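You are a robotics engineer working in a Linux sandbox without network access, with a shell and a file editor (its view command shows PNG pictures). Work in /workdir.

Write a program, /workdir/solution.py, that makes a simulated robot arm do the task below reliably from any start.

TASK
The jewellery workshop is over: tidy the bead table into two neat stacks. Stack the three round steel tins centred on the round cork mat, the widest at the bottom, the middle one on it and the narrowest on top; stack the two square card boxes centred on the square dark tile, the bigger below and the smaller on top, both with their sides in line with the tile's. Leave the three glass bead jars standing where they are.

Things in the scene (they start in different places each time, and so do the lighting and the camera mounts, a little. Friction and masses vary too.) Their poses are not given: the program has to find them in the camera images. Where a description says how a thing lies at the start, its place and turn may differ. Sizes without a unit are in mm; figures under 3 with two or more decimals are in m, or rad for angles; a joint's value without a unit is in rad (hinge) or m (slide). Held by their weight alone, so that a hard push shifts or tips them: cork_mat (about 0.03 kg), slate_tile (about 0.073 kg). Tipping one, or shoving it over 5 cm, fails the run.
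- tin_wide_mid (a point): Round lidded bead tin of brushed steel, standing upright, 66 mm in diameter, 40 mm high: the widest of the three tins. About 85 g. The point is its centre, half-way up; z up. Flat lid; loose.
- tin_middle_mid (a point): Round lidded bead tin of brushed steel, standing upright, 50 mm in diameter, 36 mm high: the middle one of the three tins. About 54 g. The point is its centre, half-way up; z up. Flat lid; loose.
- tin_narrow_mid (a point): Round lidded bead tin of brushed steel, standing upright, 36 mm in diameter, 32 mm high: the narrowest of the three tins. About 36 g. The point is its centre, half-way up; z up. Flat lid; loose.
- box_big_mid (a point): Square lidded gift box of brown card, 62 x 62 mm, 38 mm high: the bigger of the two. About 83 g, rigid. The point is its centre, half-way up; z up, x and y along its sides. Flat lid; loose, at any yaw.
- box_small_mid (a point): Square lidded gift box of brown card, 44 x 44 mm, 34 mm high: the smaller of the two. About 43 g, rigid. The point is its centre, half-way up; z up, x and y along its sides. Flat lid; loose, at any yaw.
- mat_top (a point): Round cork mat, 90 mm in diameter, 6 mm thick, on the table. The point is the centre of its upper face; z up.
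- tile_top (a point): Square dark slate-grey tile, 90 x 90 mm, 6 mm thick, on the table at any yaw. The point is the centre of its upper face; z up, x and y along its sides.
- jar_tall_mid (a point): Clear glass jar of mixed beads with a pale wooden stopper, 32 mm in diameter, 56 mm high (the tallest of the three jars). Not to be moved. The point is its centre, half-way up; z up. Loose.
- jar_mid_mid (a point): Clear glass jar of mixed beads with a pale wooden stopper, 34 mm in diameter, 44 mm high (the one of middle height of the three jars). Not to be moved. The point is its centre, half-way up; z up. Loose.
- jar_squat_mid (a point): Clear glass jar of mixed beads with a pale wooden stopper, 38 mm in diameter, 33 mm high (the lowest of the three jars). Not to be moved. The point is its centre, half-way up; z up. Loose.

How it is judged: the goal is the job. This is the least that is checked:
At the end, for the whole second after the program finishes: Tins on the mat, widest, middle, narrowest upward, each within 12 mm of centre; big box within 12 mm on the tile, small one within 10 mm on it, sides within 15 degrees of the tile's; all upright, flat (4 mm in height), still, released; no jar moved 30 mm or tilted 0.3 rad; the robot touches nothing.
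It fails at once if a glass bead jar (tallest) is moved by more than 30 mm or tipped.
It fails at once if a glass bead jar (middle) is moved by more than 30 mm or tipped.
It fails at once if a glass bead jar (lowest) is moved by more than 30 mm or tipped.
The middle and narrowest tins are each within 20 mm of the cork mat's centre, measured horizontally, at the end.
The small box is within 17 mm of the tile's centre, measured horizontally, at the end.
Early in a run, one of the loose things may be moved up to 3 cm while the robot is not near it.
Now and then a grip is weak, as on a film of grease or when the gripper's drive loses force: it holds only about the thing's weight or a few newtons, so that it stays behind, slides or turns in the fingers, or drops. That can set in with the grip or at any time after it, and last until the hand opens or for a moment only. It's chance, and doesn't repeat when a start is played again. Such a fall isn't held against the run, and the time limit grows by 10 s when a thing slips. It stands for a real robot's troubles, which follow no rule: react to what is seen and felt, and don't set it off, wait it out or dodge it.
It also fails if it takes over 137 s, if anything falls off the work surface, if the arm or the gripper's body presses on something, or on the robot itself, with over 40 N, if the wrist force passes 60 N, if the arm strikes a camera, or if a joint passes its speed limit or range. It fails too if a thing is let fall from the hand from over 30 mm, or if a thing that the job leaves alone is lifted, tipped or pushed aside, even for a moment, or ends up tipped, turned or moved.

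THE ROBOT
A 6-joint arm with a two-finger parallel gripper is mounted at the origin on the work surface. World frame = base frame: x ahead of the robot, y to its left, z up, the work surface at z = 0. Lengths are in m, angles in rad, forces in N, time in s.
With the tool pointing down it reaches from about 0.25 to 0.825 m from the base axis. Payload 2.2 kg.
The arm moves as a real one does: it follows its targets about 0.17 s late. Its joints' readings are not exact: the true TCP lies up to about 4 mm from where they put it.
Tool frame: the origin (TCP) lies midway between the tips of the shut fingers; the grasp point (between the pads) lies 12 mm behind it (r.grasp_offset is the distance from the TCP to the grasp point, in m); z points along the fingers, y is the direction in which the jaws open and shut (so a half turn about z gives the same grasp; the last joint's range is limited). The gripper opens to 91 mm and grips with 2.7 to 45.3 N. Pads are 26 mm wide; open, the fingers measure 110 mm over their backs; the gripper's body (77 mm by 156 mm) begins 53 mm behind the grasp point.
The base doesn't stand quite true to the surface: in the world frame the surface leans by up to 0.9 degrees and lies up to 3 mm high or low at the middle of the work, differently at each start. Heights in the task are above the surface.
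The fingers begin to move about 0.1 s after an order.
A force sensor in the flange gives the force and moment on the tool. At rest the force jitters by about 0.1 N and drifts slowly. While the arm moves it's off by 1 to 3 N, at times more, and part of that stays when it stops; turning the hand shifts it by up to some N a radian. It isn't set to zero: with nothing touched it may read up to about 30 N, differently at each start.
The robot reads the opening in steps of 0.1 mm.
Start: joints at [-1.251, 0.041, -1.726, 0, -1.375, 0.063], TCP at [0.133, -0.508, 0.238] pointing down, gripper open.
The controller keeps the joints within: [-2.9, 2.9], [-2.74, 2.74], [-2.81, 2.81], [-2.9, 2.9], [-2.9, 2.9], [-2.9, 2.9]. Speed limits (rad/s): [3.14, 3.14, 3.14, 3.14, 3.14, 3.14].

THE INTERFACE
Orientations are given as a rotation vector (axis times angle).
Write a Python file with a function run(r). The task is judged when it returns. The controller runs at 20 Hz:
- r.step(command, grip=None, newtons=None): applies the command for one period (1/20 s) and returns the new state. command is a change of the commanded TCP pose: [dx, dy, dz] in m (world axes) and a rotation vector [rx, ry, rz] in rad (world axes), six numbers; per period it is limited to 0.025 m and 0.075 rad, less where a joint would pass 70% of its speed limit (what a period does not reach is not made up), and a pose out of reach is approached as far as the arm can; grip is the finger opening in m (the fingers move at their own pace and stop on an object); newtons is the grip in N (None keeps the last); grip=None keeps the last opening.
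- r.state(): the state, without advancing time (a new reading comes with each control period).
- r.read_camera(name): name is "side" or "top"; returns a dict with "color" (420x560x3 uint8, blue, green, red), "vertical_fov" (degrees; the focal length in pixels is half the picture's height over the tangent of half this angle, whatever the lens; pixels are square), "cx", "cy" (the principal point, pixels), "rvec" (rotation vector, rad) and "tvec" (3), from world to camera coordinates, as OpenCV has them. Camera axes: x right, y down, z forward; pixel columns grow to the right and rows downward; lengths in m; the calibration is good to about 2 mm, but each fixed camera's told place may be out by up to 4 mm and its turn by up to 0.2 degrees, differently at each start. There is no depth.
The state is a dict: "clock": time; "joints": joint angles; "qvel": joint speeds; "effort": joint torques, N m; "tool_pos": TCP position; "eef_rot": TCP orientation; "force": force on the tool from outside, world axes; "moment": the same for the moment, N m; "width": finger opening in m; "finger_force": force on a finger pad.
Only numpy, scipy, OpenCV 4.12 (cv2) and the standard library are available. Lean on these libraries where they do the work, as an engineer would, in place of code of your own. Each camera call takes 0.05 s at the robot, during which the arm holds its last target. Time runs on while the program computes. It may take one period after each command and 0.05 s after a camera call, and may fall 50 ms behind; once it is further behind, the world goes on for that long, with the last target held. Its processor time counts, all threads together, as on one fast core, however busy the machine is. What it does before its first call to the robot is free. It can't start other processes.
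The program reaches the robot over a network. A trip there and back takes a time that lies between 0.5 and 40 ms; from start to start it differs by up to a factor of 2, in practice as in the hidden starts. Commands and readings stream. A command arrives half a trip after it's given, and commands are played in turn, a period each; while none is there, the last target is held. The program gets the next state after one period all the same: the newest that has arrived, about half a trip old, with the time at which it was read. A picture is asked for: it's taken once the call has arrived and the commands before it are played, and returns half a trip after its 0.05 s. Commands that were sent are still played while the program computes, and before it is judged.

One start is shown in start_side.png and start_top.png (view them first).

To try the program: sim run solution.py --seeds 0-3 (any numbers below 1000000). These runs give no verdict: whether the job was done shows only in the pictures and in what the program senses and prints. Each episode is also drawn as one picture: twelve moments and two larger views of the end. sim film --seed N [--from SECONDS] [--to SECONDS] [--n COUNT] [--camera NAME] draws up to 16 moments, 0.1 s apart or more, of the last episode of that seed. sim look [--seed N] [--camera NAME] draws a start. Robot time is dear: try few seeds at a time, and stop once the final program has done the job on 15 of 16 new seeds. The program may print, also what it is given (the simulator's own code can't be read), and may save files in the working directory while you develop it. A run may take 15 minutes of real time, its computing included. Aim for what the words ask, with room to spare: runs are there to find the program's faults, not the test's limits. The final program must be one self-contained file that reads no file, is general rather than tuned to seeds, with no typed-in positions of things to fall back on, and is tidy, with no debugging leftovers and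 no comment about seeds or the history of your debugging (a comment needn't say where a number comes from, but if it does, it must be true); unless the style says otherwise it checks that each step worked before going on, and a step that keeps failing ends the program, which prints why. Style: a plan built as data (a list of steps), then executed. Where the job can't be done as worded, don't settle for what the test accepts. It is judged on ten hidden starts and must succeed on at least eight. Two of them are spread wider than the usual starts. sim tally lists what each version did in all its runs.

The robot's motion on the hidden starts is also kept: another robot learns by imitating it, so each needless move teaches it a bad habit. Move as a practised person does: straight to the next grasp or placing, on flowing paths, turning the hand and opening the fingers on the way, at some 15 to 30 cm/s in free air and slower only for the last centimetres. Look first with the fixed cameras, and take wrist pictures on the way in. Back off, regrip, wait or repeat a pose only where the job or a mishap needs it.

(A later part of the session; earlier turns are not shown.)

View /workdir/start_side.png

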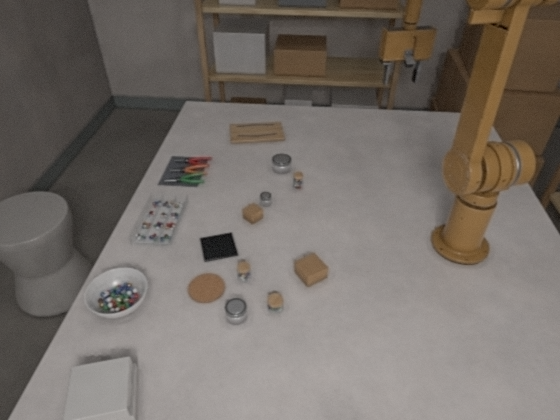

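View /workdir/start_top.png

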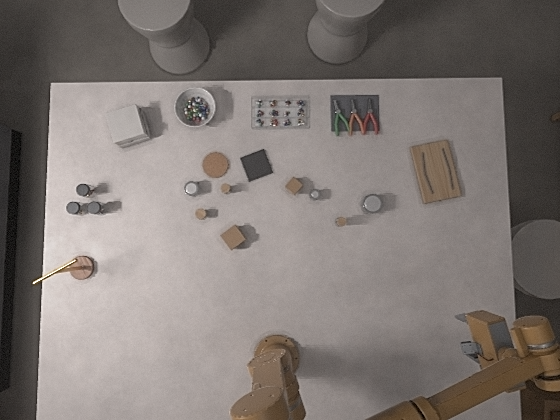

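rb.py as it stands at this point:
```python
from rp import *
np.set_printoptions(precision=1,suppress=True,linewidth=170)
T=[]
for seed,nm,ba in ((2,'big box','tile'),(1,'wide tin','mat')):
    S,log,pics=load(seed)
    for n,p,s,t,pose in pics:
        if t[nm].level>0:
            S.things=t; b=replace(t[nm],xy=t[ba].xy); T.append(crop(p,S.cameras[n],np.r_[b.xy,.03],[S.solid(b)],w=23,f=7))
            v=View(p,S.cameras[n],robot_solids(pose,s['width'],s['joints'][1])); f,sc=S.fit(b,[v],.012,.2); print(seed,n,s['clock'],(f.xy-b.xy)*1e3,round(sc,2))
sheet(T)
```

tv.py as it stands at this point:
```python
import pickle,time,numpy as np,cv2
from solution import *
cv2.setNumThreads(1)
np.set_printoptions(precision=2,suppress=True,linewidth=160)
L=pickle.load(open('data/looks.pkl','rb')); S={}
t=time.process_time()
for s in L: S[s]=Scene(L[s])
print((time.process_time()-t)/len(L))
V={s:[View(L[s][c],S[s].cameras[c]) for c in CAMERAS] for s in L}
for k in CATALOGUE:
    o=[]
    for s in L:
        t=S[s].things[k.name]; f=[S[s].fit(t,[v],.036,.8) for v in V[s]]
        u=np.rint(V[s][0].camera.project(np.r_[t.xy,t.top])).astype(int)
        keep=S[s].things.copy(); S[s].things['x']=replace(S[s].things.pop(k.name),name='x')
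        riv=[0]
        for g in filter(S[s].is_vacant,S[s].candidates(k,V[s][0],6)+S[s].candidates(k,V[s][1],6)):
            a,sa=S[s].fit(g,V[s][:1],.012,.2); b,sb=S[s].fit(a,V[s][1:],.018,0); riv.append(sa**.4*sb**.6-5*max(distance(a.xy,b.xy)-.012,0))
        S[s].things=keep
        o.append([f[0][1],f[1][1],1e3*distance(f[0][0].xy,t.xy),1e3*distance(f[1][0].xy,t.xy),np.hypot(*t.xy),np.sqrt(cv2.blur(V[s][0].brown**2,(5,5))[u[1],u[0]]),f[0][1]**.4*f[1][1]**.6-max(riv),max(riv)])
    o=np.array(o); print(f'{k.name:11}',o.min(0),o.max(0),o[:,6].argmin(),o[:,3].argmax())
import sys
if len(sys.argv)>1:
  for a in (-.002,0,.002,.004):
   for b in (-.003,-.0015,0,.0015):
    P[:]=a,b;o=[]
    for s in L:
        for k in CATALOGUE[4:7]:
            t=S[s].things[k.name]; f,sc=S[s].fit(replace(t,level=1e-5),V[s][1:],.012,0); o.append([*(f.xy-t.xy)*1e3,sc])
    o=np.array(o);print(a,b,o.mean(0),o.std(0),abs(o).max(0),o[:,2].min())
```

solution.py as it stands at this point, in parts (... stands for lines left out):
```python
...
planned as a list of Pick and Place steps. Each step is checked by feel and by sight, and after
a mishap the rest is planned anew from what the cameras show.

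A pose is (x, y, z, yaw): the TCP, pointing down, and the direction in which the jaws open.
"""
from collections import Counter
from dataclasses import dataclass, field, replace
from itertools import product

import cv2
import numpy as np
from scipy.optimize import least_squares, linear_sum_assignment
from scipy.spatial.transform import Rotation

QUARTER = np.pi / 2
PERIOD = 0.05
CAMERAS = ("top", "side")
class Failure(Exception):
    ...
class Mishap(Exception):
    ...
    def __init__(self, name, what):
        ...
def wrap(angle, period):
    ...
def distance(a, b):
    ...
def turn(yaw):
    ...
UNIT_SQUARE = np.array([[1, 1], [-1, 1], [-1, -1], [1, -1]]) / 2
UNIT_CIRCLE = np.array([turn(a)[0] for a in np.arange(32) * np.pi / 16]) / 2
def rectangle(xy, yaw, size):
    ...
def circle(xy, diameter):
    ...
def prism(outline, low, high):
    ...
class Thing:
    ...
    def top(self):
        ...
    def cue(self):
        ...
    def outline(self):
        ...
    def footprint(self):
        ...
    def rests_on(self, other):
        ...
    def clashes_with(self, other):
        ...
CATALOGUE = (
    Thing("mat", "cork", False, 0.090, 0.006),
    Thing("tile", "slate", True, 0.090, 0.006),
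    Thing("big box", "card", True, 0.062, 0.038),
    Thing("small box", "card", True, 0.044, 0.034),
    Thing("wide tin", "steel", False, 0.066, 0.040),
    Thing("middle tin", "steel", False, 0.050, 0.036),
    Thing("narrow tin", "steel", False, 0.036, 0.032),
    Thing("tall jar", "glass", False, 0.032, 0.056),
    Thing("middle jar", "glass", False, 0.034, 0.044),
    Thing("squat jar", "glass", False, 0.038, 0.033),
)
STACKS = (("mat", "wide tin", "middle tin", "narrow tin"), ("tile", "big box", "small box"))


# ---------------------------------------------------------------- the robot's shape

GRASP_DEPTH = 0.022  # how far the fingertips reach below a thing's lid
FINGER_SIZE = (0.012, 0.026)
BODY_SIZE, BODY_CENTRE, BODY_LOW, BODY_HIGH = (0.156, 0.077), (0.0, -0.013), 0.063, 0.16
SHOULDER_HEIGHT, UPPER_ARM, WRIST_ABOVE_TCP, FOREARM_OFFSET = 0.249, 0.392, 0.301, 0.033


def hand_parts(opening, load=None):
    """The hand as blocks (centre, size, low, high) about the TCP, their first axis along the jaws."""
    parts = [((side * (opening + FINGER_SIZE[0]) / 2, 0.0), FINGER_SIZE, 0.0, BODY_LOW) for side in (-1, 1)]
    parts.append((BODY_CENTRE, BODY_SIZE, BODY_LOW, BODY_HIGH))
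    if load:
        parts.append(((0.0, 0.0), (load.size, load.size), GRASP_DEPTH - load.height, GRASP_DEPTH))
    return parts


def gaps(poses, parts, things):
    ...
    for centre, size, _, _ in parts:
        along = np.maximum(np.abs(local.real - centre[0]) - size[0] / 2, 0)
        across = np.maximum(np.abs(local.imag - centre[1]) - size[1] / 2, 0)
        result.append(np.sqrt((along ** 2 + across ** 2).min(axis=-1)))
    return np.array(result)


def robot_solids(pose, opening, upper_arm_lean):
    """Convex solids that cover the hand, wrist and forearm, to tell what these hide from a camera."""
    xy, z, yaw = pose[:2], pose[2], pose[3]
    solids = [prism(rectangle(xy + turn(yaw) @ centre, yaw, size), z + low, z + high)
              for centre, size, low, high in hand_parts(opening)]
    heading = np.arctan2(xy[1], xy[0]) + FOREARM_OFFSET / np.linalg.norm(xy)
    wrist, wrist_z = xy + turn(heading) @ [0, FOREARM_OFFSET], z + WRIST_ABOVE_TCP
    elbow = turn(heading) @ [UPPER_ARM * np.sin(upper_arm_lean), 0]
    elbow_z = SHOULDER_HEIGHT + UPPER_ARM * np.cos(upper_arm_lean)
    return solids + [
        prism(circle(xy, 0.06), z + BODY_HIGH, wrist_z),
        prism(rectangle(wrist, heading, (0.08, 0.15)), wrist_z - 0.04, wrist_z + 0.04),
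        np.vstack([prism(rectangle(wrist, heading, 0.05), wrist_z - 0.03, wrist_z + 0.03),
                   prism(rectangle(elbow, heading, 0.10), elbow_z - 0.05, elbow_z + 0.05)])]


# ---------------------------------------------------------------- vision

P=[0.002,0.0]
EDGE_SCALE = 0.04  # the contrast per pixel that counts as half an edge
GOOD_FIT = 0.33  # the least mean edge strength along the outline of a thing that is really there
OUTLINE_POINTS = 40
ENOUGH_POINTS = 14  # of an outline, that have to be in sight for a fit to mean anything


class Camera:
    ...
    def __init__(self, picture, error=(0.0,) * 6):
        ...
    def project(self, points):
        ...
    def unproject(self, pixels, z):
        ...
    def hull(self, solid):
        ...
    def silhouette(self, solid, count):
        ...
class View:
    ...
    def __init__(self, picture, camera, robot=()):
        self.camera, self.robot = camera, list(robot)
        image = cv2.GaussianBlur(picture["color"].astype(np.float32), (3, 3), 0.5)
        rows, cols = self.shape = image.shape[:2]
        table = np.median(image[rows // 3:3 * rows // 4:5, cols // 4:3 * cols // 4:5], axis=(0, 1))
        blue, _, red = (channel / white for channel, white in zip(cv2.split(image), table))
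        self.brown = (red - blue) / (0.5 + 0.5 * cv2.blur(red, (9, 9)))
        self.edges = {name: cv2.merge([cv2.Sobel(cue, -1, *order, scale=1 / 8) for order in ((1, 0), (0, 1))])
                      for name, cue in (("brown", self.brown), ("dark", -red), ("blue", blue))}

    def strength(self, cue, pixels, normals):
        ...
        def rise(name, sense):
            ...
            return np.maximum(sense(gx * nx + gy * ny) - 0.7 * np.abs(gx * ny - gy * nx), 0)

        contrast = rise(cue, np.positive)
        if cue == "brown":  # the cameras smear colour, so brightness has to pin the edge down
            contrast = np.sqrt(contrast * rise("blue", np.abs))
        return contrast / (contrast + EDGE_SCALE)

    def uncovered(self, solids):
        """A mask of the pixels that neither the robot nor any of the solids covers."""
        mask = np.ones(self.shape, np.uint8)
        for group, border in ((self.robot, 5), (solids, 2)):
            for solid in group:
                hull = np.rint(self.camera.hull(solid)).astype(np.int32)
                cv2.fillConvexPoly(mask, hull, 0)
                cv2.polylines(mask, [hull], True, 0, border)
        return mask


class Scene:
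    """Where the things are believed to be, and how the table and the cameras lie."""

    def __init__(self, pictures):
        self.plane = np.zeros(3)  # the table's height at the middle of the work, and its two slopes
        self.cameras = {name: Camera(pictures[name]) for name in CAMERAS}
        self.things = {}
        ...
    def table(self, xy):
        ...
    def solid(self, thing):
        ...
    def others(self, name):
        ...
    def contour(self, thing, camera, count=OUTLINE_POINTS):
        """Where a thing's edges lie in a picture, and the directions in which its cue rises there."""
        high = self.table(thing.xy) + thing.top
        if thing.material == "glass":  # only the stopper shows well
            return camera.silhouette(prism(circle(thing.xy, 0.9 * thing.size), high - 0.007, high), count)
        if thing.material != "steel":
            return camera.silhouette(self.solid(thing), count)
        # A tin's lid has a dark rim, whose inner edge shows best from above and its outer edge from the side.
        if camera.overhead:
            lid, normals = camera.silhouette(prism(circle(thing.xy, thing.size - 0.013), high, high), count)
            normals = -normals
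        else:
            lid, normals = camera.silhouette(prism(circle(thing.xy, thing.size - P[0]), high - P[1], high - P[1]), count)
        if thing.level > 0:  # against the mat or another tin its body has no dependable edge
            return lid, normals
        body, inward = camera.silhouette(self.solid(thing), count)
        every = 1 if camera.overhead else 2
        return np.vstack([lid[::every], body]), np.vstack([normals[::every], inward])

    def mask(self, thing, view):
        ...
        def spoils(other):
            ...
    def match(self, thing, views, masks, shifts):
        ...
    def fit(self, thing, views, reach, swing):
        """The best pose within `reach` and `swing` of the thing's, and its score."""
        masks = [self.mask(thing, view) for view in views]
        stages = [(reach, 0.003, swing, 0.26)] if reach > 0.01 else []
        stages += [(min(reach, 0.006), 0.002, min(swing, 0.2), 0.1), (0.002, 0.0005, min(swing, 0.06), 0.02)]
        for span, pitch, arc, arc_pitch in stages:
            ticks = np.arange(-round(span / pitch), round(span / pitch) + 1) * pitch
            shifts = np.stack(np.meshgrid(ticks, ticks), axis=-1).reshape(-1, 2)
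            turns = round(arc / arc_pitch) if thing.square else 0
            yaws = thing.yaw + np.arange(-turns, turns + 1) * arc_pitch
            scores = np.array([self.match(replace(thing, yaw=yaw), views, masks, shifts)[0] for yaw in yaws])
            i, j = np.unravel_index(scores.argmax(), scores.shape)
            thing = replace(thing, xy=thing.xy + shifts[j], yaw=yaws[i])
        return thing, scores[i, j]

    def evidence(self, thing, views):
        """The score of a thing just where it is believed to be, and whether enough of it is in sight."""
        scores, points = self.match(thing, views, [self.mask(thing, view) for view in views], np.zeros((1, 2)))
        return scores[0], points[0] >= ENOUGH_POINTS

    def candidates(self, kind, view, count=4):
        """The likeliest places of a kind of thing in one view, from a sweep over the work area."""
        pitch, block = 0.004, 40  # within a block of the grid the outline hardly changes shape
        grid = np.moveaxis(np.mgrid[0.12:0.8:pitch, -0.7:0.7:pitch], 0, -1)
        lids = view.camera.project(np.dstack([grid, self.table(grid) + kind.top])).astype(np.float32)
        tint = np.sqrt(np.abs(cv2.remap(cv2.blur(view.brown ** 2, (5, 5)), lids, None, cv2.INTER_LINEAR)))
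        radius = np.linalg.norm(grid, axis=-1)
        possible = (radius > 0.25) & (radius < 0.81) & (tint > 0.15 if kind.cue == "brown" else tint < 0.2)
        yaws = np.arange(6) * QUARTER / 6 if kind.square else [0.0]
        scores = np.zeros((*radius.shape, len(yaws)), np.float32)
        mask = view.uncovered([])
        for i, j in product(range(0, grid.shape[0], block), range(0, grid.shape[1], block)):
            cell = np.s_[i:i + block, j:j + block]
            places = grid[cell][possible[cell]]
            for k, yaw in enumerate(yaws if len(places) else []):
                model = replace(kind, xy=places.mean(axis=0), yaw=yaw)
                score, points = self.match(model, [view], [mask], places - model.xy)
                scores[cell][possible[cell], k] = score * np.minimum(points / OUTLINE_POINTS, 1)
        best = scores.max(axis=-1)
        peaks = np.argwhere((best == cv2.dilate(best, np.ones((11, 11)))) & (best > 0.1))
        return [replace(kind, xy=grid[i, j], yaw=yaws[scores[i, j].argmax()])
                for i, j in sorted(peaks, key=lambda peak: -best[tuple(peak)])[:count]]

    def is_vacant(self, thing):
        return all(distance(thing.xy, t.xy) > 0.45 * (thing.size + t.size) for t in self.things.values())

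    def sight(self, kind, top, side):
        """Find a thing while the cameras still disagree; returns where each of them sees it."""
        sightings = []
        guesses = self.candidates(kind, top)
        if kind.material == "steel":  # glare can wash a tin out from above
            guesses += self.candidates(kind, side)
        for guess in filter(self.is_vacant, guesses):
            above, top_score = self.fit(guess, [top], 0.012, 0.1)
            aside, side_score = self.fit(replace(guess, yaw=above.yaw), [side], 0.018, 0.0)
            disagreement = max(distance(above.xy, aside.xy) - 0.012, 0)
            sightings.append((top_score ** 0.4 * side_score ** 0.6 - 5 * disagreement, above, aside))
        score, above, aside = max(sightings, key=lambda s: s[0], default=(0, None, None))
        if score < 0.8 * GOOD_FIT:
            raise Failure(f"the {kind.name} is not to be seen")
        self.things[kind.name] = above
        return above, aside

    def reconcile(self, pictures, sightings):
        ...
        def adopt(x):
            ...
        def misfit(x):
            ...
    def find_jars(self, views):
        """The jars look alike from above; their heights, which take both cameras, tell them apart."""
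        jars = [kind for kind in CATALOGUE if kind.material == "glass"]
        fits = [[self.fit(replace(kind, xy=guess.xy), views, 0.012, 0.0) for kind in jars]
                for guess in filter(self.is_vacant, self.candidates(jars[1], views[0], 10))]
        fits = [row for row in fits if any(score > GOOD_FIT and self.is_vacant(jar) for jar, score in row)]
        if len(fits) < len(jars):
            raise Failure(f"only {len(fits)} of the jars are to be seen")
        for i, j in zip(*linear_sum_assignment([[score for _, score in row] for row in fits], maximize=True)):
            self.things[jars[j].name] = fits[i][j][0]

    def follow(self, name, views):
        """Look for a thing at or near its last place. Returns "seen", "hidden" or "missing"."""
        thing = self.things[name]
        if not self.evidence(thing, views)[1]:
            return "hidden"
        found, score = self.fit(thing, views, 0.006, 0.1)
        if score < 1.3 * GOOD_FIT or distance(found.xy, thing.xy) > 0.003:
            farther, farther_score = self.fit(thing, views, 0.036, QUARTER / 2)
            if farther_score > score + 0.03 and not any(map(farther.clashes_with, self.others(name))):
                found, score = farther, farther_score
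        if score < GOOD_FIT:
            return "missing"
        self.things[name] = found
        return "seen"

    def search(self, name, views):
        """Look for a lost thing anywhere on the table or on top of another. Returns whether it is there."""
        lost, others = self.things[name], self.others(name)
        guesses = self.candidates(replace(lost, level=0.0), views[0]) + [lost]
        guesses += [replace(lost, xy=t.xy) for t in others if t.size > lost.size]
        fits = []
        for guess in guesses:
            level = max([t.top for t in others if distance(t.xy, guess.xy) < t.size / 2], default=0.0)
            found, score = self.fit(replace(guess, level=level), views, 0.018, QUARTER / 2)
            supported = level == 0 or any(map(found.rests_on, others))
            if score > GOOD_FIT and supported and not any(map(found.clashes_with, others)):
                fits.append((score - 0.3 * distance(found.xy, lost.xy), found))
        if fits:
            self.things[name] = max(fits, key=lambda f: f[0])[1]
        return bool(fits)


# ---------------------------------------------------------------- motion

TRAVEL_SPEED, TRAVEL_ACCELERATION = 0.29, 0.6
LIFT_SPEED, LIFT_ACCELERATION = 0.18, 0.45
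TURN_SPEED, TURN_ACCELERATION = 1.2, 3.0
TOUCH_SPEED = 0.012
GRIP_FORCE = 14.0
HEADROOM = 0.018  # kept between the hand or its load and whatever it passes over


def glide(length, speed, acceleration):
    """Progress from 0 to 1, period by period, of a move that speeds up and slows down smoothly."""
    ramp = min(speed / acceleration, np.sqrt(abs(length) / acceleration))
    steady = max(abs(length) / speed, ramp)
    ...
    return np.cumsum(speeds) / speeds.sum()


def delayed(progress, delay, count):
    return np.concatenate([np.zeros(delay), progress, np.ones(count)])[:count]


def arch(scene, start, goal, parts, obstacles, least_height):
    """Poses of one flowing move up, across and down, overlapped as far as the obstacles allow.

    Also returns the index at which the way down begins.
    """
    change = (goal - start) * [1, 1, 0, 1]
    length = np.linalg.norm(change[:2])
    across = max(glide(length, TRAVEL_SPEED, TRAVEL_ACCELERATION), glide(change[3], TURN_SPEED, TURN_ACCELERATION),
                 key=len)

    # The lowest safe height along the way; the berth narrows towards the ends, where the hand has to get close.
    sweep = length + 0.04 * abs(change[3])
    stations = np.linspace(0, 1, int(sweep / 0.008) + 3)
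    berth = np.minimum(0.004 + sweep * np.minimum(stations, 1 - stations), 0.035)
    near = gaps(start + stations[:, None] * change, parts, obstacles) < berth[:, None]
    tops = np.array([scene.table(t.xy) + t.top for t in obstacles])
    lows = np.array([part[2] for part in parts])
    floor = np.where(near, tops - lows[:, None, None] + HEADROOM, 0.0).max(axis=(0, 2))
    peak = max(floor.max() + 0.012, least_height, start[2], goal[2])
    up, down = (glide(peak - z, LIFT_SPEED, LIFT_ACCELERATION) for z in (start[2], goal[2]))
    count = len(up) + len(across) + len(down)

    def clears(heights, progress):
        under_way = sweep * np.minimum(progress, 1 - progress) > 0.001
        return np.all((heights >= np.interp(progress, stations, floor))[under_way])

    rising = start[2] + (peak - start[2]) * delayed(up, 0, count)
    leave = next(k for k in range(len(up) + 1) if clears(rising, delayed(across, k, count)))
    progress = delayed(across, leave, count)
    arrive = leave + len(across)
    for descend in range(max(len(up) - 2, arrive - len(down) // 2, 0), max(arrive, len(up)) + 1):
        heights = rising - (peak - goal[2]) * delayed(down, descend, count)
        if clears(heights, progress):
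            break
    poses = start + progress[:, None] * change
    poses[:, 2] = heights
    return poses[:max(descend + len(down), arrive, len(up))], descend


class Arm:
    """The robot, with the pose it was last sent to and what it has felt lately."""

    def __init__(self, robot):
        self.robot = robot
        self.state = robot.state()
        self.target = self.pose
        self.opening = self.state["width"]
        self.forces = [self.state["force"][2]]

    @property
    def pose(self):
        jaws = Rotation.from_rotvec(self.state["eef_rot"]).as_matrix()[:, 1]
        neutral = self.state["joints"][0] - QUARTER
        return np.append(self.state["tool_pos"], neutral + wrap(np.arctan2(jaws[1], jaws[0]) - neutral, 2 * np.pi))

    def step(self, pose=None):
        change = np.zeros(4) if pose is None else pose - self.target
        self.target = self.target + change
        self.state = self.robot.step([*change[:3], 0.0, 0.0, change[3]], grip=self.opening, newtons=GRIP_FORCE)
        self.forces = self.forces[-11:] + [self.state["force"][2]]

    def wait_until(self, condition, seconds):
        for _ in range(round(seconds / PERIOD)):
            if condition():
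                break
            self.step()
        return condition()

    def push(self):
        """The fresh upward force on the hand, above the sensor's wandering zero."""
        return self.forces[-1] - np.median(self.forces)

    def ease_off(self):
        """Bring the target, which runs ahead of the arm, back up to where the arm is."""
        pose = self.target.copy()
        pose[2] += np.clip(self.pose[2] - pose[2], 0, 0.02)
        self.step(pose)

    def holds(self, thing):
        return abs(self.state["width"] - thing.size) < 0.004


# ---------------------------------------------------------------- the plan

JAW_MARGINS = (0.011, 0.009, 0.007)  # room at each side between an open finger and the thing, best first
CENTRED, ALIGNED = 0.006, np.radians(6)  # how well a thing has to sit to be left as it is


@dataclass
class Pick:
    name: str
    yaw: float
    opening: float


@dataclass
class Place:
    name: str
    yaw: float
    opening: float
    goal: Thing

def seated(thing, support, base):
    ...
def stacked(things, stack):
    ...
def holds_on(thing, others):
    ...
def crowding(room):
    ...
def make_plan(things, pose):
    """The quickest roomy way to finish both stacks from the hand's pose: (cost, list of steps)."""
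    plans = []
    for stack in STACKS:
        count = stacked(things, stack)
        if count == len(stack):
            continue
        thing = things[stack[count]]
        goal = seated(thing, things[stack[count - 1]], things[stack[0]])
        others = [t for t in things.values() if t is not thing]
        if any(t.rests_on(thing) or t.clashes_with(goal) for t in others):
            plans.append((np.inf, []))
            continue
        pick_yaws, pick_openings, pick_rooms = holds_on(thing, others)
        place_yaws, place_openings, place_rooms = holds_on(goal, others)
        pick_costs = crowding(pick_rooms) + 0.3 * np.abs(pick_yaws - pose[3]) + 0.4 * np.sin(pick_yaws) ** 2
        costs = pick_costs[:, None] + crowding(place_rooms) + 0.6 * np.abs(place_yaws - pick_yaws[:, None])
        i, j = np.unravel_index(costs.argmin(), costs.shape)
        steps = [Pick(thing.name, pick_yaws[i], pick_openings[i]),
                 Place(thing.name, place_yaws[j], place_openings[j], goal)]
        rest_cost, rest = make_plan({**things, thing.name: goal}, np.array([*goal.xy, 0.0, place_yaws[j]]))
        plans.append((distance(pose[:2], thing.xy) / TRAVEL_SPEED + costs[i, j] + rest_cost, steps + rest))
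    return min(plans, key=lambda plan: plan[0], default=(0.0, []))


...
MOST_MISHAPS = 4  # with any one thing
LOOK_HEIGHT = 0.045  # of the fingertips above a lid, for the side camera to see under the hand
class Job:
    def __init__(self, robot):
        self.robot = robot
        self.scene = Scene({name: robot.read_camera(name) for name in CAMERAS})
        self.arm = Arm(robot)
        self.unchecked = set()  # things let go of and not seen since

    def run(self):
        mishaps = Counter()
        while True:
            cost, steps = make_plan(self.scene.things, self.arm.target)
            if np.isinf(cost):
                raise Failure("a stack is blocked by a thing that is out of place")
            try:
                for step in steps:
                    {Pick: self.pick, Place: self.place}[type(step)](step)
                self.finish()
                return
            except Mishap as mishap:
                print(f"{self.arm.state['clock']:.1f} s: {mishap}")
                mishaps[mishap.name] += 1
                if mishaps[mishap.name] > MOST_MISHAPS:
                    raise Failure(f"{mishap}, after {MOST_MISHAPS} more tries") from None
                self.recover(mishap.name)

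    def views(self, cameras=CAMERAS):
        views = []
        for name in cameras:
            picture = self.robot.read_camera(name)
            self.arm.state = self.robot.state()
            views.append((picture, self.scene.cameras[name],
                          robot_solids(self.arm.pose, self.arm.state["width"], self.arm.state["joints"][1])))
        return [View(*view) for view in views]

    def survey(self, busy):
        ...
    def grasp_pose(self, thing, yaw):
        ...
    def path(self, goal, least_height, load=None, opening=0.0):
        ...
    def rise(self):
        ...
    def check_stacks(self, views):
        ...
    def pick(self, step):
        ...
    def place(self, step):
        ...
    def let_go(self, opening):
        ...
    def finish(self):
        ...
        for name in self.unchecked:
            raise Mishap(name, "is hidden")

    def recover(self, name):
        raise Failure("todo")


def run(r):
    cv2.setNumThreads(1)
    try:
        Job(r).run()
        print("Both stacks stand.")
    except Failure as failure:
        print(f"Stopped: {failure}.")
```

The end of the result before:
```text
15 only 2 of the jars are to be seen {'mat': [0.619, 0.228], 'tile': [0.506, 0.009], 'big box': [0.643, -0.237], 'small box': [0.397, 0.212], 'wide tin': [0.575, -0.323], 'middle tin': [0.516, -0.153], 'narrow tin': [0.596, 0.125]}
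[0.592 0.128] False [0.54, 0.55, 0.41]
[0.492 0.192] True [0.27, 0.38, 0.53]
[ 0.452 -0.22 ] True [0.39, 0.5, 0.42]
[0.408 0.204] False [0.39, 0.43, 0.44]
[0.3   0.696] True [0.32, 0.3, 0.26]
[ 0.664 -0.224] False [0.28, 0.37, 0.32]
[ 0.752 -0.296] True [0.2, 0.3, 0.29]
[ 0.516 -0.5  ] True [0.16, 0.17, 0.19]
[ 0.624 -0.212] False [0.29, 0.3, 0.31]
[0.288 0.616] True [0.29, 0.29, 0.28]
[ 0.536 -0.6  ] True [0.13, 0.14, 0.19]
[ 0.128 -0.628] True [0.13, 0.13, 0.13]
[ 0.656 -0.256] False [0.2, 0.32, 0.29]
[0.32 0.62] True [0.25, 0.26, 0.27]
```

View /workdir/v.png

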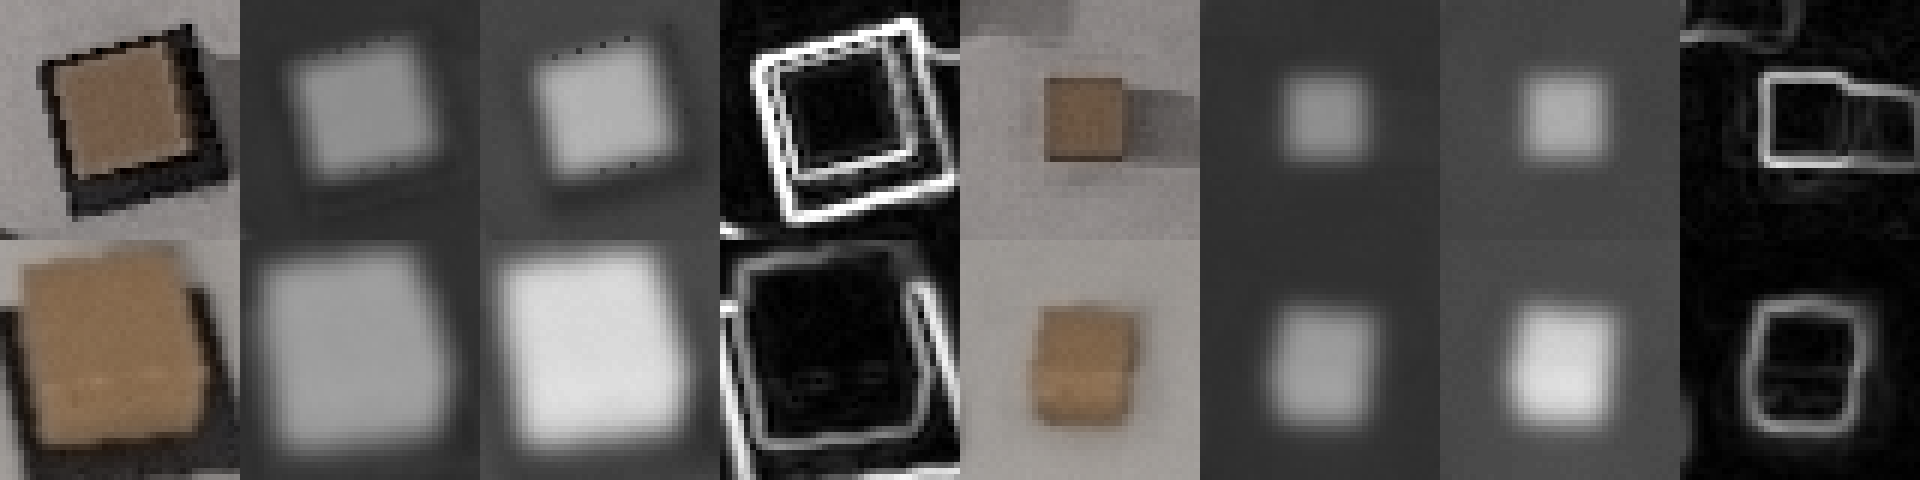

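```bash
cd /workdir; cat > ed.py <<'E'
s=open('solution.py').read()
def sub(a,b,new):
    global s
    i=s.index(a); j=s.index(b,i) if b else len(s); s=s[:i]+new+s[j:]
def rep(a,b):
    global s
    assert a in s,a
    s=s.replace(a,b)
def save(): open('solution.py','w').write(s)
E
python3 - <<'E'
from ed import *
sub('        self.brown = (red','    def uncovered','''        self.tint = cv2.blur(np.abs(red - blue) / (0.5 + 0.5 * red), (5, 5))
        self.edges = {name: cv2.merge([cv2.Sobel(cue, -1, *order, scale=1 / 8) for order in ((1, 0), (0, 1))])
                      for name, cue in (("brown", 1.2 * (red - blue)), ("dark", -red))}

    def strength(self, cue, pixels, normals):
        """How clearly, from 0 to 1, a cue rises along the normals at rows of pixels."""
        nx, ny = normals.T.astype(np.float32)
        gx, gy = cv2.split(cv2.remap(self.edges[cue], pixels, None, cv2.INTER_LINEAR))
        contrast = np.maximum(gx * nx + gy * ny - 0.7 * np.abs(gx * ny - gy * nx), 0)
        return contrast / (contrast + EDGE_SCALE)

    def has_colour(self, cue, points):
        """Whether rows of world points look brown, or grey, as things with this cue do."""
        tint = cv2.remap(self.tint, self.camera.project(points).astype(np.float32), None, cv2.INTER_LINEAR)
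        return tint > 0.15 if cue == "brown" else tint < 0.18

''')
sub('        lids = view.camera.project(np.dstack','        yaws = np.arange(6)','''        radius = np.linalg.norm(grid, axis=-1)
        lids = np.dstack([grid, self.table(grid) + kind.top])
        possible = (radius > 0.25) & (radius < 0.81) & view.has_colour(kind.cue, lids)
''')
rep('''            aside, side_score = self.fit(replace(guess''','''            if not top.has_colour(kind.cue, np.array([[[*above.xy, above.top]]])):
                continue
            aside, side_score = self.fit(replace(guess''')
save()
E
sed -i "s/; riv.append(sa/; riv.append(V[s][0].has_colour(k.cue,np.array([[[*a.xy,a.top]]])).item()*sa/; s/np.sqrt(cv2.blur(V\[s\]\[0\].brown\*\*2,(5,5))\[u\[1\],u\[0\]\])/V[s][0].tint[u[1],u[0]]/" tv.py
python3 tv.py x; python3 rb.py
```

```text
0.9862587845277778
mat         [0.56 0.53 0.   0.   0.43 0.24 0.29 0.22] [0.68 0.68 1.12 2.5  0.69 0.37 0.41 0.3 ] 8 4
tile        [0.78 0.77 0.   0.   0.45 0.02 0.42 0.27] [0.89 0.85 1.58 2.5  0.7  0.1  0.58 0.42] 4 11
big box     [0.47 0.42 0.   0.   0.43 0.22 0.08 0.3 ] [0.6  0.59 1.58 4.53 0.72 0.33 0.27 0.42] 5 13
small box   [0.47 0.45 0.   0.   0.42 0.22 0.19 0.24] [0.59 0.61 2.5  2.06 0.72 0.35 0.3  0.32] 7 4
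wide tin    [0.35 0.39 0.   0.   0.42 0.   0.13 0.26] [0.63 0.73 3.61 3.04 0.7  0.1  0.37 0.31] 12 9
middle tin  [0.38 0.38 0.   0.   0.42 0.01 0.1  0.2 ] [0.68 0.71 3.61 2.24 0.72 0.11 0.44 0.36] 11 30
narrow tin  [ 0.32  0.38  0.    0.    0.44  0.01 -0.12  0.  ] [ 0.66  0.74 36.25 47.57  0.72  0.11  0.59  0.5 ] 14 14
tall jar    [0.53 0.51 0.   0.   0.34 0.18 0.18 0.26] [0.63 0.64 2.5  4.5  0.73 0.27 0.3  0.38] 5 29
middle jar  [0.51 0.52 0.   0.   0.44 0.19 0.16 0.32] [0.64 0.63 1.8  6.18 0.69 0.29 0.29 0.38] 18 12
squat jar   [0.53 0.53 0.   0.   0.4  0.2  0.21 0.  ] [0.64 0.66 2.92 3.64 0.67 0.32 0.61 0.38] 27 27
-0.002 -0.003 [-0.55  5.64  0.56] [2.31 3.17 0.11] [12.   12.5   0.71] 0.28308299609592985
-0.002 -0.0015 [-0.38  3.77  0.56] [2.24 3.05 0.11] [11.5  10.5   0.71] 0.2717815637588501
-0.002 0 [-0.12  2.    0.56] [2.13 3.   0.11] [12.    8.    0.71] 0.2723205089569092
-0.002 0.0015 [0.08 0.37 0.56] [2.32 3.03 0.11] [13.    8.5   0.71] 0.27754405566624235
0 -0.003 [-0.39  4.05  0.55] [2.33 3.11 0.11] [12.5  11.    0.71] 0.27347211837768554
0 -0.0015 [-0.11  2.29  0.55] [2.03 2.94 0.11] [12.5  10.    0.71] 0.27317490577697756
0 0 [0.11 0.51 0.55] [2.   2.78 0.11] [13.   11.    0.72] 0.2725291013717651
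0 0.0015 [ 0.29 -1.31  0.55] [2.07 2.73 0.11] [13.5  12.    0.72] 0.27264292240142823
0.002 -0.003 [-0.09  3.03  0.54] [2.13 2.47 0.11] [13.   10.    0.73] 0.26971044540405276
0.002 -0.0015 [0.05 1.21 0.54] [2.15 2.54 0.11] [13.5  10.    0.73] 0.2694134473800659
0.002 0 [ 0.31 -0.53  0.54] [2.21 2.38 0.11] [14.   10.5   0.73] 0.26924896240234375
0.002 0.0015 [ 0.56 -2.22  0.54] [2.18 2.3  0.11] [14.   12.    0.73] 0.2689811706542969
0.004 -0.003 [-0.19  2.49  0.53] [3.17 3.14 0.12] [20.   13.    0.74] 0.2640408515930176
0.004 -0.0015 [0.15 0.91 0.53] [2.54 3.   0.12] [16.5  11.5   0.74] 0.2544588088989258
0.004 0 [ 0.42 -0.95  0.53] [2.6  3.06 0.12] [17.   10.5   0.74] 0.25183632373809817
0.004 0.0015 [ 0.64 -2.65  0.53] [2.66 3.09 0.12] [17.5  11.5   0.74] 0.2504723072052002
2 top 7.8333 [ 7.  -0.5] 0.43
2 side 7.8833 [ 6. -4.] 0.54
2 side 8.7917 [ 4. -2.] 0.56
2 top 9.6583 [5.  0.5] 0.46
2 side 9.7083 [ 5.5 -2. ] 0.57
2 top 13.1667 [9. 1.] 0.55
2 side 13.2167 [ 5.  -1.5] 0.57
2 side 14.275 [ 5. -2.] 0.57
2 top 15.7917 [8.5 0. ] 0.55
2 side 15.8417 [ 5.  -1.5] 0.57
1 top 6.4667 [-20. -20.] 0.0
1 side 6.5167 [ 0.5 -2. ] 0.54
1 side 8.425 [-20. -20.] 0.0
1 top 9.275 [4.  3.5] 0.49
1 side 9.3333 [-20. -20.] 0.0
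1 top 12.2333 [4.  3.5] 0.49
1 side 12.2917 [ 2.5 -4. ] 0.64
1 side 13.4417 [ 2.5 -4. ] 0.65
1 top 15.3 [4.5 3.5] 0.46
1 side 15.35 [ 2.5 -4. ] 0.65
```

```bash
cd /workdir; python3 - <<'E'
from ed import *
# robot shape
sub('BODY_SIZE, BODY_CENTRE','SHOULDER_HEIGHT','''BODY = ((0.0, 0.0), (0.157, 0.044), 0.083, 0.171)  # centre, size, low, high
BODY_PLATE_SIZE = (0.141, 0.034)  # the grey plate on top of the orange body
BRACKET = ((0.0, -0.04), (0.028, 0.036), 0.063, 0.10)
BODY_ENVELOPE = ((0.0, -0.008), (0.156, 0.095), 0.063, 0.171)
''')
sub('def hand_parts','def gaps','''def fingers(opening):
    """Parts of the hand are blocks (centre, size, low, high) about the TCP, their first axis along the jaws."""
    return [((side * (opening + FINGER_SIZE[0]) / 2, 0.0), FINGER_SIZE, 0.0, BODY[2]) for side in (-1, 1)]


def hand_parts(opening, load=None):
    """The blocks that have to be kept clear of things."""
    parts = fingers(opening) + [BODY_ENVELOPE]
    if load:
        parts.append(((0.0, 0.0), (load.size, load.size), GRASP_DEPTH - load.height, GRASP_DEPTH))
    return parts


def part_solid(pose, part):
    centre, size, low, high = part
    return prism(rectangle(pose[:2] + turn(pose[3]) @ centre, pose[3], size), pose[2] + low, pose[2] + high)


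''')
sub('def robot_solids','# ------','''def robot_solids(pose, opening, upper_arm_lean):
    """Convex solids that cover the gripper's body (first), the rest of the hand, the wrist and the forearm."""
    xy, wrist_z = pose[:2], pose[2] + WRIST_ABOVE_TCP
    heading = np.arctan2(xy[1], xy[0]) + FOREARM_OFFSET / np.linalg.norm(xy)
    wrist = xy + turn(heading) @ [0, FOREARM_OFFSET]
    elbow = turn(heading) @ [UPPER_ARM * np.sin(upper_arm_lean), 0]
    elbow_z = SHOULDER_HEIGHT + UPPER_ARM * np.cos(upper_arm_lean)
    return [part_solid(pose, part) for part in (BODY, BRACKET, *fingers(opening))] + [
        prism(circle(xy, 0.044), pose[2] + BODY[3], wrist_z),
        prism(rectangle(xy + turn(heading) @ [0, 0.038], heading, (0.064, 0.125)), wrist_z - 0.028, wrist_z + 0.028),
        np.vstack([prism(rectangle(wrist, heading, 0.03), wrist_z - 0.02, wrist_z + 0.02),
                   prism(rectangle(elbow, heading, 0.07), elbow_z - 0.04, elbow_z + 0.04)])]


''')
# vision
rep('''
    def strength(self''','''        plain = cv2.magnitude(*cv2.split(self.edges["dark"])) < EDGE_SCALE / 2
        self.to_nearest_edge = cv2.distanceTransform(plain.astype(np.uint8), cv2.DIST_L2, 3)

    def strength(self''')
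sub('        if thing.material != "steel":\n','    def mask(','''        body = camera.silhouette(self.solid(thing), count)
        if thing.material == "card" and camera.overhead:  # its sides may lie in deep shade
            return join(body, camera.silhouette(prism(thing.outline(), high, high), count))
        if thing.material != "steel":
            return body
        # A tin's lid has a dark rim, whose inner edge shows best from above and its outer edge from the side.
        if camera.overhead:
            pixels, normals = camera.silhouette(prism(circle(thing.xy, thing.size - 0.013), high, high), count)
            return join(body, (pixels, -normals))
        return join(body, camera.silhouette(prism(thing.outline(), high, high), count // 2))

''')
rep('class Scene:','''def join(*contours):
    return tuple(np.vstack(arrays) for arrays in zip(*contours))


def lattice(span, pitch, dimensions):
    """Shifts of up to `span` either way along each axis."""
    ticks = np.arange(-round(span / pitch), round(span / pitch) + 1) * pitch
    return np.stack(np.meshgrid(*dimensions * [ticks]), axis=-1).reshape(-1, dimensions)


class Scene:''')
sub('            ticks = np.arange(-round(span / pitch), round(span / pitch) + 1) * pitch\n            shifts','            scores = np.array([self.match','''            shifts = lattice(span, pitch, 2)
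            yaws = thing.yaw + lattice(arc if thing.square else 0.0, arc_pitch, 1).ravel()
''')
sub('    def candidates(','    def is_vacant','''    def sweep(self, kind, view):
        """The best score and yaw of a kind of thing at each point of the work area's grid."""
        radius = np.linalg.norm(GRID, axis=-1)
        lids = np.dstack([GRID, self.table(GRID) + kind.top])
        possible = (radius > 0.25) & (radius < 0.81) & view.may_show(kind, lids)
        yaws = np.arange(6) * QUARTER / 6 if kind.square else np.zeros(1)
        scores = np.zeros((*radius.shape, len(yaws)), np.float32)
        mask = view.uncovered([])
        block = 45  # within a block of the grid the outline hardly changes shape
        for i, j in product(range(0, GRID.shape[0], block), range(0, GRID.shape[1], block)):
            cell = np.s_[i:i + block, j:j + block]
            places = GRID[cell][possible[cell]]
            for k, yaw in enumerate(yaws if len(places) else []):
                model = replace(kind, xy=places.mean(axis=0), yaw=yaw)
                score, points = self.match(model, [view], [mask], places - model.xy)
                scores[cell][possible[cell], k] = score * np.minimum(points / OUTLINE_POINTS, 1)
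        return scores.max(axis=-1), yaws[scores.argmax(axis=-1)]

    def candidates(self, kind, top, side, count=6):
        """The likeliest places of a kind of thing."""
        scores, yaws = self.sweep(kind, top)
        if kind.material == "steel":  # from above alone, a shadow can look more like a tin than a tin in glare
            scores = scores * cv2.dilate(self.sweep(kind, side)[0], np.ones((7, 7))) ** 1.5
        peaks = np.argwhere((scores == cv2.dilate(scores, np.ones((9, 9)))) & (scores > 0))
        return [replace(kind, xy=GRID[i, j], yaw=yaws[i, j])
                for i, j in peaks[np.argsort(-scores[tuple(peaks.T)])[:count]]]

''')
sub('    def has_colour','    def uncovered','''    def may_show(self, kind, lids):
        """Whether rows of world points could be the middle of a thing's lid, going by colour."""
        pixels = self.camera.project(lids).astype(np.float32)
        tint = cv2.remap(self.tint, pixels, None, cv2.INTER_LINEAR)
        if kind.cue == "brown":
            return tint > 0.15
        return (tint < 0.17) & (cv2.remap(self.near_edge, pixels, None, cv2.INTER_NEAREST) > 0)

''')
sub('        plain = cv2.magnitude','    def strength','''
    @cached_property
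    def near_edge(self):
        edges = cv2.magnitude(*cv2.split(self.edges["dark"])) > 0.75 * EDGE_SCALE
        return cv2.dilate(edges.astype(np.uint8), np.ones((33, 33)))

''')
rep("from itertools","from functools import cached_property\nfrom itertools")
rep("top.has_colour(kind.cue,","top.may_show(kind,")
sub('        guesses = self.candidates(kind, top)','            above, top_score','        for guess in filter(self.is_vacant, self.candidates(kind, top, side)):\n')
rep("self.candidates(jars[1], views[0], 10)","self.candidates(jars[1], *views, count=10)")
rep("self.candidates(replace(lost, level=0.0), views[0])","self.candidates(replace(lost, level=0.0), *views)")
rep("P=[0.002,0.0]\n","GRID = np.moveaxis(np.mgrid[0.12:0.8:0.004, -0.7:0.7:0.004], 0, -1)  # over the table in front of the base\n")
rep('''    def follow(self, name, views):
        """Look for a thing at or near its last place. Returns "seen", "hidden" or "missing"."""''','''    def follow(self, name, views, tolerance=0.005):
        """Look for a thing at or near its last place. Returns "there", "moved", "hidden" or "missing"."""''')
rep('''        self.things[name] = found
        return "seen"
''','''        if distance(found.xy, thing.xy) < tolerance and abs(wrap(found.yaw - thing.yaw, QUARTER)) < 0.15:
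            return "there"
        self.things[name] = found
        return "moved"
''')
rep('''

# ---------------------------------------------------------------- motion
''','''

class HandEye:
    """How far the hand, as the cameras see it, is from where the arm reports it."""

    def __init__(self):
        self.sightings = []  # (xy, offset, weight)

    def offset(self, xy):
        """The mean of the sightings, the near ones counting most."""
        if not self.sightings:
            return np.zeros(3)
        places, offsets, weights = map(np.array, zip(*self.sightings))
        return np.average(offsets, axis=0, weights=weights / (distance(places, xy) ** 2 + 0.15 ** 2))

    def measure(self, pose, assumed, views):
        """Fit the gripper's body in pictures of the hand at rest; `pose` includes the `assumed` offset."""
        plate = part_solid(pose, (BODY[0], BODY_PLATE_SIZE, BODY[3], BODY[3]))
        contours = []
        for view in views:
            pixels, normals = view.camera.silhouette(plate, 48)
            pixels, normals = join(view.camera.silhouette(part_solid(pose, BODY), 80), (pixels, -normals))
            mask = view.uncovered([], robot=view.robot[1:])
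            in_sight = cv2.remap(mask, pixels[None].astype(np.float32), None, cv2.INTER_NEAREST)[0] > 0
            if in_sight.any():
                contours.append((view, pixels[in_sight], normals[in_sight]))
        if not contours:
            return
        middle = part_solid(pose, BODY).mean(axis=0)
        best = expected = self.offset(pose[:2])
        for span, pitch in ((0.009, 0.003), (0.002, 0.0007)):
            offsets = best + lattice(span, pitch, 3)
            strength = 0
            for view, pixels, normals in contours:
                moves = view.camera.project(middle + offsets - assumed) - view.camera.project(middle)
                strength += view.strength("brown", (pixels + moves[:, None]).astype(np.float32), normals).sum(axis=1)
            i = np.argmax(strength - (distance(offsets, expected) / 0.007) ** 2)
            best = offsets[i]
        if strength[i] > 0.2 * sum(len(pixels) for _, pixels, _ in contours):
            self.sightings.append((pose[:2], best, strength[i] ** 2))


# ---------------------------------------------------------------- motion
''')
rep('''    def uncovered(self, solids):''','''    def uncovered(self, solids, robot=None):''')
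rep("((self.robot, 5), (solids, 2))","((robot or self.robot, 5), (solids, 2))")
# motion
rep("def arch(scene, start, goal, parts, obstacles, least_height):","def arch(scene, start, goal, parts, obstacles, least_height):")
rep('''    floor = np.where(near, tops - lows[:, None, None] + HEADROOM, 0.0).max(axis=(0, 2))
''','''    floor = HEADROOM + (np.where(near, tops, scene.table(way[:, :2])[:, None] - 0.006) - lows[:, None, None]).max(axis=(0, 2))
''')
rep('''    near = gaps(start + stations[:, None] * change, parts''','''    way = start + stations[:, None] * change
    near = gaps(way, parts''')
rep('''        self.target = self.pose
''','''        self.offset = np.zeros(3)  # from the arm's readings to the cameras' frame, in which all poses are given
        self.target = self.pose
''')
rep('''        return np.append(self.state["tool_pos"], neutral + wrap(np.arctan2(jaws[1], jaws[0]) - neutral, 2 * np.pi))
''','''        yaw = neutral + wrap(np.arctan2(jaws[1], jaws[0]) - neutral, 2 * np.pi)
        return np.append(self.state["tool_pos"] + self.offset, yaw)

    def rebase(self, offset):
        """Adopt a new horizontal offset; heights are left to the sense of touch."""
        change = offset[:2] - self.offset[:2]
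        self.offset = self.offset + [*change, 0]
        self.target = self.target + [*change, 0, 0]
''')
rep("    goal: Thing\n","    support: str\n    base: str\n")
rep("place_openings[j], goal)]","place_openings[j], stack[count - 1], stack[0])]")
rep("        self.unchecked = set()","        self.hand_eye = HandEye()\n        self.unchecked = set()")
sub('    def views(self','def run(r)','''    # -- looking

    def views(self, cameras=CAMERAS):
        arm, shots = self.arm, []
        for name in cameras:
            before = arm.pose
            picture = self.robot.read_camera(name)
            arm.state = self.robot.state()
            robot = robot_solids((before + arm.pose) / 2, arm.state["width"], arm.state["joints"][1])
            shots.append((picture, self.scene.cameras[name], robot))
        return [View(*shot) for shot in shots]

    def in_sight(self, thing, pose, camera):
        """The share of a thing's outline that a camera would see past the robot at a pose."""
        camera = self.scene.cameras[camera]
        hulls = [camera.hull(s) for s in robot_solids(pose, self.arm.opening, self.arm.state["joints"][1])]
        return np.mean([all(cv2.pointPolygonTest(hull, pixel.tolist(), True) < -3 for hull in hulls)
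                        for pixel in camera.silhouette(self.scene.solid(thing), 12)[0]])

    def survey(self, busy):
        """While the fingers move, sight the hand and catch up with the things that stand alone on the table."""
        views = self.views()
        self.hand_eye.measure(self.arm.pose, self.arm.offset, views)
        self.arm.rebase(self.hand_eye.offset(self.arm.pose[:2]))
        for thing in self.scene.others(busy):
            if thing.level == 0 and not any(t.rests_on(thing) for t in self.scene.things.values()):
                self.stale |= self.scene.follow(thing.name, views) == "moved"
        return views

    def check_stacks(self, views):
        """See that whatever has been let go of sits as it should."""
        for stack in STACKS:
            for name in [name for name in stack if name in self.unchecked]:
                sight = self.scene.follow(name, views, tolerance=0.0)
                if sight == "missing":
                    raise Mishap(name, "is not where it was put")
                if sight != "hidden":
                    self.unchecked.remove(name)
                    if stacked(self.scene.things, stack) <= stack.index(name):
                        raise Mishap(name, "does not sit neatly")

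    # -- moving

    def grasp_pose(self, thing, yaw):
        return np.array([*thing.xy, self.scene.table(thing.xy) + thing.top - GRASP_DEPTH, yaw])

    def path(self, goal, least_height, load=None, opening=0.0):
        self.arm.rebase(self.hand_eye.offset(goal[:2]))
        parts = hand_parts(max(self.arm.state["width"], self.arm.opening), load) + fingers(opening)
        return arch(self.scene, self.arm.target, goal, parts, self.scene.others(load and load.name), least_height)

    def rise(self):
        """Lift the empty hand until the side camera can see what is under it."""
        start = self.arm.target
        below = max([t.top for t in self.scene.things.values() if distance(t.xy, start[:2]) < 0.06], default=0.0)
        lift = self.scene.table(start[:2]) + below + LOOK_HEIGHT - start[2]
        if lift > 0.005:
            for progress in glide(lift, LIFT_SPEED, LIFT_ACCELERATION):
                self.arm.step(start + [0, 0, lift * progress, 0])
        self.arm.settle()

    def let_go(self, opening):
        self.arm.opening = opening
        if not self.arm.wait_until(lambda: self.arm.state["width"] > opening - 0.012, 2.0):
            raise Failure("the fingers do not open")

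    # -- the steps

    def pick(self, step):
        arm, thing = self.arm, self.scene.things[step.name]
        goal = self.grasp_pose(thing, step.yaw)
        poses, descend = self.path(goal, goal[2] + GRASP_DEPTH + LOOK_HEIGHT, opening=step.opening)
        clear_height = min(arm.target[2] + GRASP_DEPTH, poses[:, 2].max() - 0.001)
        # A last look on the way in, as late as the hand leaves the thing in sight.
        look = max(range(descend, max(descend - 10, -1), -3),
                   key=lambda k: min(self.in_sight(thing, poses[max(k - LAG_PERIODS, 0)], "side"), 0.7))
        for k, pose in enumerate(poses):
            if pose[2] >= clear_height:
                arm.opening = step.opening
            if k == look:
                views = self.views(["side"])
                self.check_stacks(views)
                sight = self.scene.follow(thing.name, views)
                if sight != "there":
                    raise Mishap(thing.name, f"is {sight}")
            arm.step(pose)
            if k > descend and arm.push() > 6:
                arm.ease_off()
                raise Mishap(thing.name, "or its neighbour is in the fingers' way")

        arm.opening = thing.size - 0.015
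        arm.settle()
        views = self.survey(thing.name)
        try:
            self.check_stacks(views)
            if not arm.wait_until(lambda: arm.holds(thing) and arm.state["finger_force"] > 0.3, 0.8):
                raise Mishap(thing.name, "is not between the fingers")
        except Mishap:
            self.let_go(step.opening)
            raise

    def place(self, step):
        arm, things = self.arm, self.scene.things
        thing = things[step.name]
        seat = seated(thing, things[step.support], things[step.base])
        # The jaws have centred the thing between them, but not along the pads.
        along_pads = turn(arm.pose[3])[:, 1] @ (thing.xy - arm.pose[:2])
        goal = self.grasp_pose(seat, step.yaw)
        goal[:2] -= turn(step.yaw)[:, 1] * along_pads
        poses, descend = self.path(goal + [0, 0, 0.006, 0], max(goal[2], arm.target[2]) + 0.03, load=thing)
        creep = TOUCH_SPEED * PERIOD * np.arange(1, 36)
        poses = np.vstack([poses, np.tile(poses[-1], (len(creep) - 4, 1))])
        poses[-len(creep):, 2] -= creep
        for k, pose in enumerate(poses):
            arm.step(pose)
            if not arm.holds(thing):
                things[thing.name] = self.scene.fallen(thing, arm.pose[:2])
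                arm.opening = step.opening
                raise Mishap(thing.name, "slipped out of the fingers")
            if k > descend and arm.push() > (2.0 if arm.pose[2] < goal[2] + 0.006 else 5.0):
                break
        else:
            raise Failure(f"nothing is felt under the {thing.name} where its stack should be")
        arm.opening = step.opening
        arm.ease_off()
        things[thing.name] = seat
        self.unchecked.add(thing.name)
        self.survey(thing.name)
        self.let_go(step.opening)

    def finish(self):
        self.rise()
        self.check_stacks(self.views())
        if self.unchecked:
            raise Mishap(min(self.unchecked), "is hidden")

    def recover(self, name):
        """Find a thing again: from where the hand is if that is certain, or else with the arm out of the way."""
        scene = self.scene
        self.rise()
        views = self.views()
        found = scene.follow(name, views, tolerance=0.0) == "moved"
        thing = scene.things[name]
        on_bare_table = all(distance(thing.xy, t.xy) > 0.55 * (thing.size + t.size) for t in scene.others(name))
        top, side = (self.in_sight(thing, self.arm.pose, camera) > 0.7 for camera in CAMERAS)
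        if not (found and ((top and side) or (on_bare_table and (top or side)))):
            self.stand_clear(thing)
            views = self.views()
            if not scene.search(name, views):
                raise Failure(f"the {name} is not to be seen standing upright anywhere")
        self.unchecked.discard(name)
        for other in scene.others(name):
            if not any(t.rests_on(other) for t in scene.things.values()):
                scene.follow(other.name, views)

    def stand_clear(self, thing):
        """Make the shortest move that shows both cameras the surroundings of a thing."""
        start = self.arm.target
        area = replace(thing, square=False, size=0.14)
        goals = []
        for swing, radius in product(np.arange(-4, 5) * 0.2, (0.33, 0.45, np.linalg.norm(start[:2]))):
            xy = turn(swing) @ start[:2] * radius / np.linalg.norm(start[:2])
            if abs(np.arctan2(xy[1], xy[0])) < 1.3 and xy[1] < 0.45:
                goals.append(np.array([*xy, max(start[2], 0.15), start[3] + swing]))
        goal = max([start] + goals, key=lambda g: sum(self.in_sight(t, g, camera) for t in (thing, area) for camera in CAMERAS)
                   - 2 * distance(g[:3], start[:3]))
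        if goal is not start:
            for pose in self.path(goal, goal[2])[0]:
                self.arm.step(pose)
            self.arm.settle()


''')
rep('''    def push(self):''','''    def settle(self):
        self.step()
        self.wait_until(lambda: distance(self.pose[:3], self.target[:3]) < 0.0025, 0.25)

    def push(self):''')
rep("TOUCH_SPEED = 0.012\n","TOUCH_SPEED = 0.012\nLAG_PERIODS = 3  # of the arm behind its target\n")
rep('''    def search(self''','''    def fallen(self, thing, xy):
        """The thing as it would stand after coming down at a place."""
        level = max([t.top for t in self.others(thing.name) if distance(t.xy, xy) < t.size / 2], default=0.0)
        return replace(thing, xy=xy, level=level)

    def search(self''')
sub('            level = max([t.top for t in others if','            if score > GOOD_FIT and supported','''            found, score = self.fit(self.fallen(guess, guess.xy), views, 0.018, QUARTER / 2)
            supported = found.level == self.fallen(found, found.xy).level
''')
rep('''            try:
                for step in steps:
                    {Pick: self.pick, Place: self.place}[type(step)](step)
                self.finish()
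                return
''','''            self.stale = False
            try:
                for step in steps:
                    if self.stale and isinstance(step, Pick):
                        break
                    {Pick: self.pick, Place: self.place}[type(step)](step)
                else:
                    self.finish()
                    return
''')
rep("\n    def run(self):","        self.stale = False  # whether a thing has moved since the plan was made\n\n    def run(self):")
save()
E
sed -i "s/S\[s\].candidates(k,V\[s\]\[0\],6)+S\[s\].candidates(k,V\[s\]\[1\],6)/S[s].candidates(k,*V[s],count=10)/; s/has_colour(k.cue/may_show(k/; s/\[v\],.036/[v],.012/" tv.py; python3 tv.py
python3 - <<'E'
import pickle,time
from solution import *
L=pickle.load(open('data/looks.pkl','rb'));S=Scene(L[0]);t=time.process_time();p=make_plan(S.things,np.array([.13,-.5,.2,-2.88]));print(time.process_time()-t,p[0])
E
```

```text
0.6601033481666667
mat         [0.56 0.53 0.   0.   0.43 0.24 0.29 0.23] [0.68 0.68 1.   2.12 0.69 0.37 0.41 0.3 ] 8 4
tile        [0.78 0.77 0.   0.   0.45 0.02 0.41 0.  ] [0.89 0.85 1.8  1.58 0.7  0.1  0.85 0.41] 34 21
big box     [0.44 0.42 0.   0.   0.43 0.22 0.06 0.24] [0.57 0.59 2.55 3.04 0.72 0.33 0.29 0.4 ] 5 13
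small box   [0.45 0.45 0.   0.   0.42 0.22 0.21 0.17] [0.56 0.61 1.8  2.06 0.72 0.35 0.4  0.3 ] 7 28
wide tin    [0.35 0.39 0.   0.   0.42 0.   0.14 0.25] [0.63 0.72 3.16 3.04 0.7  0.1  0.37 0.32] 12 9
middle tin  [0.38 0.41 0.   0.   0.42 0.01 0.11 0.3 ] [0.68 0.7  4.03 3.64 0.72 0.1  0.34 0.36] 11 28
narrow tin  [0.34 0.39 0.   0.   0.44 0.01 0.05 0.29] [ 0.66  0.73 12.98  2.92  0.72  0.11  0.37  0.42] 15 31
tall jar    [0.53 0.51 0.   0.5  0.34 0.18 0.18 0.27] [0.63 0.64 2.5  4.61 0.73 0.27 0.3  0.37] 5 5
middle jar  [0.51 0.52 0.5  0.   0.44 0.19 0.16 0.27] [0.64 0.63 1.8  6.8  0.69 0.29 0.33 0.39] 18 12
squat jar   [0.53 0.53 0.   0.   0.4  0.2  0.21 0.19] [0.64 0.66 2.83 3.64 0.67 0.31 0.4  0.38] 27 27
0.055768280999999975 6.390437570328082
```

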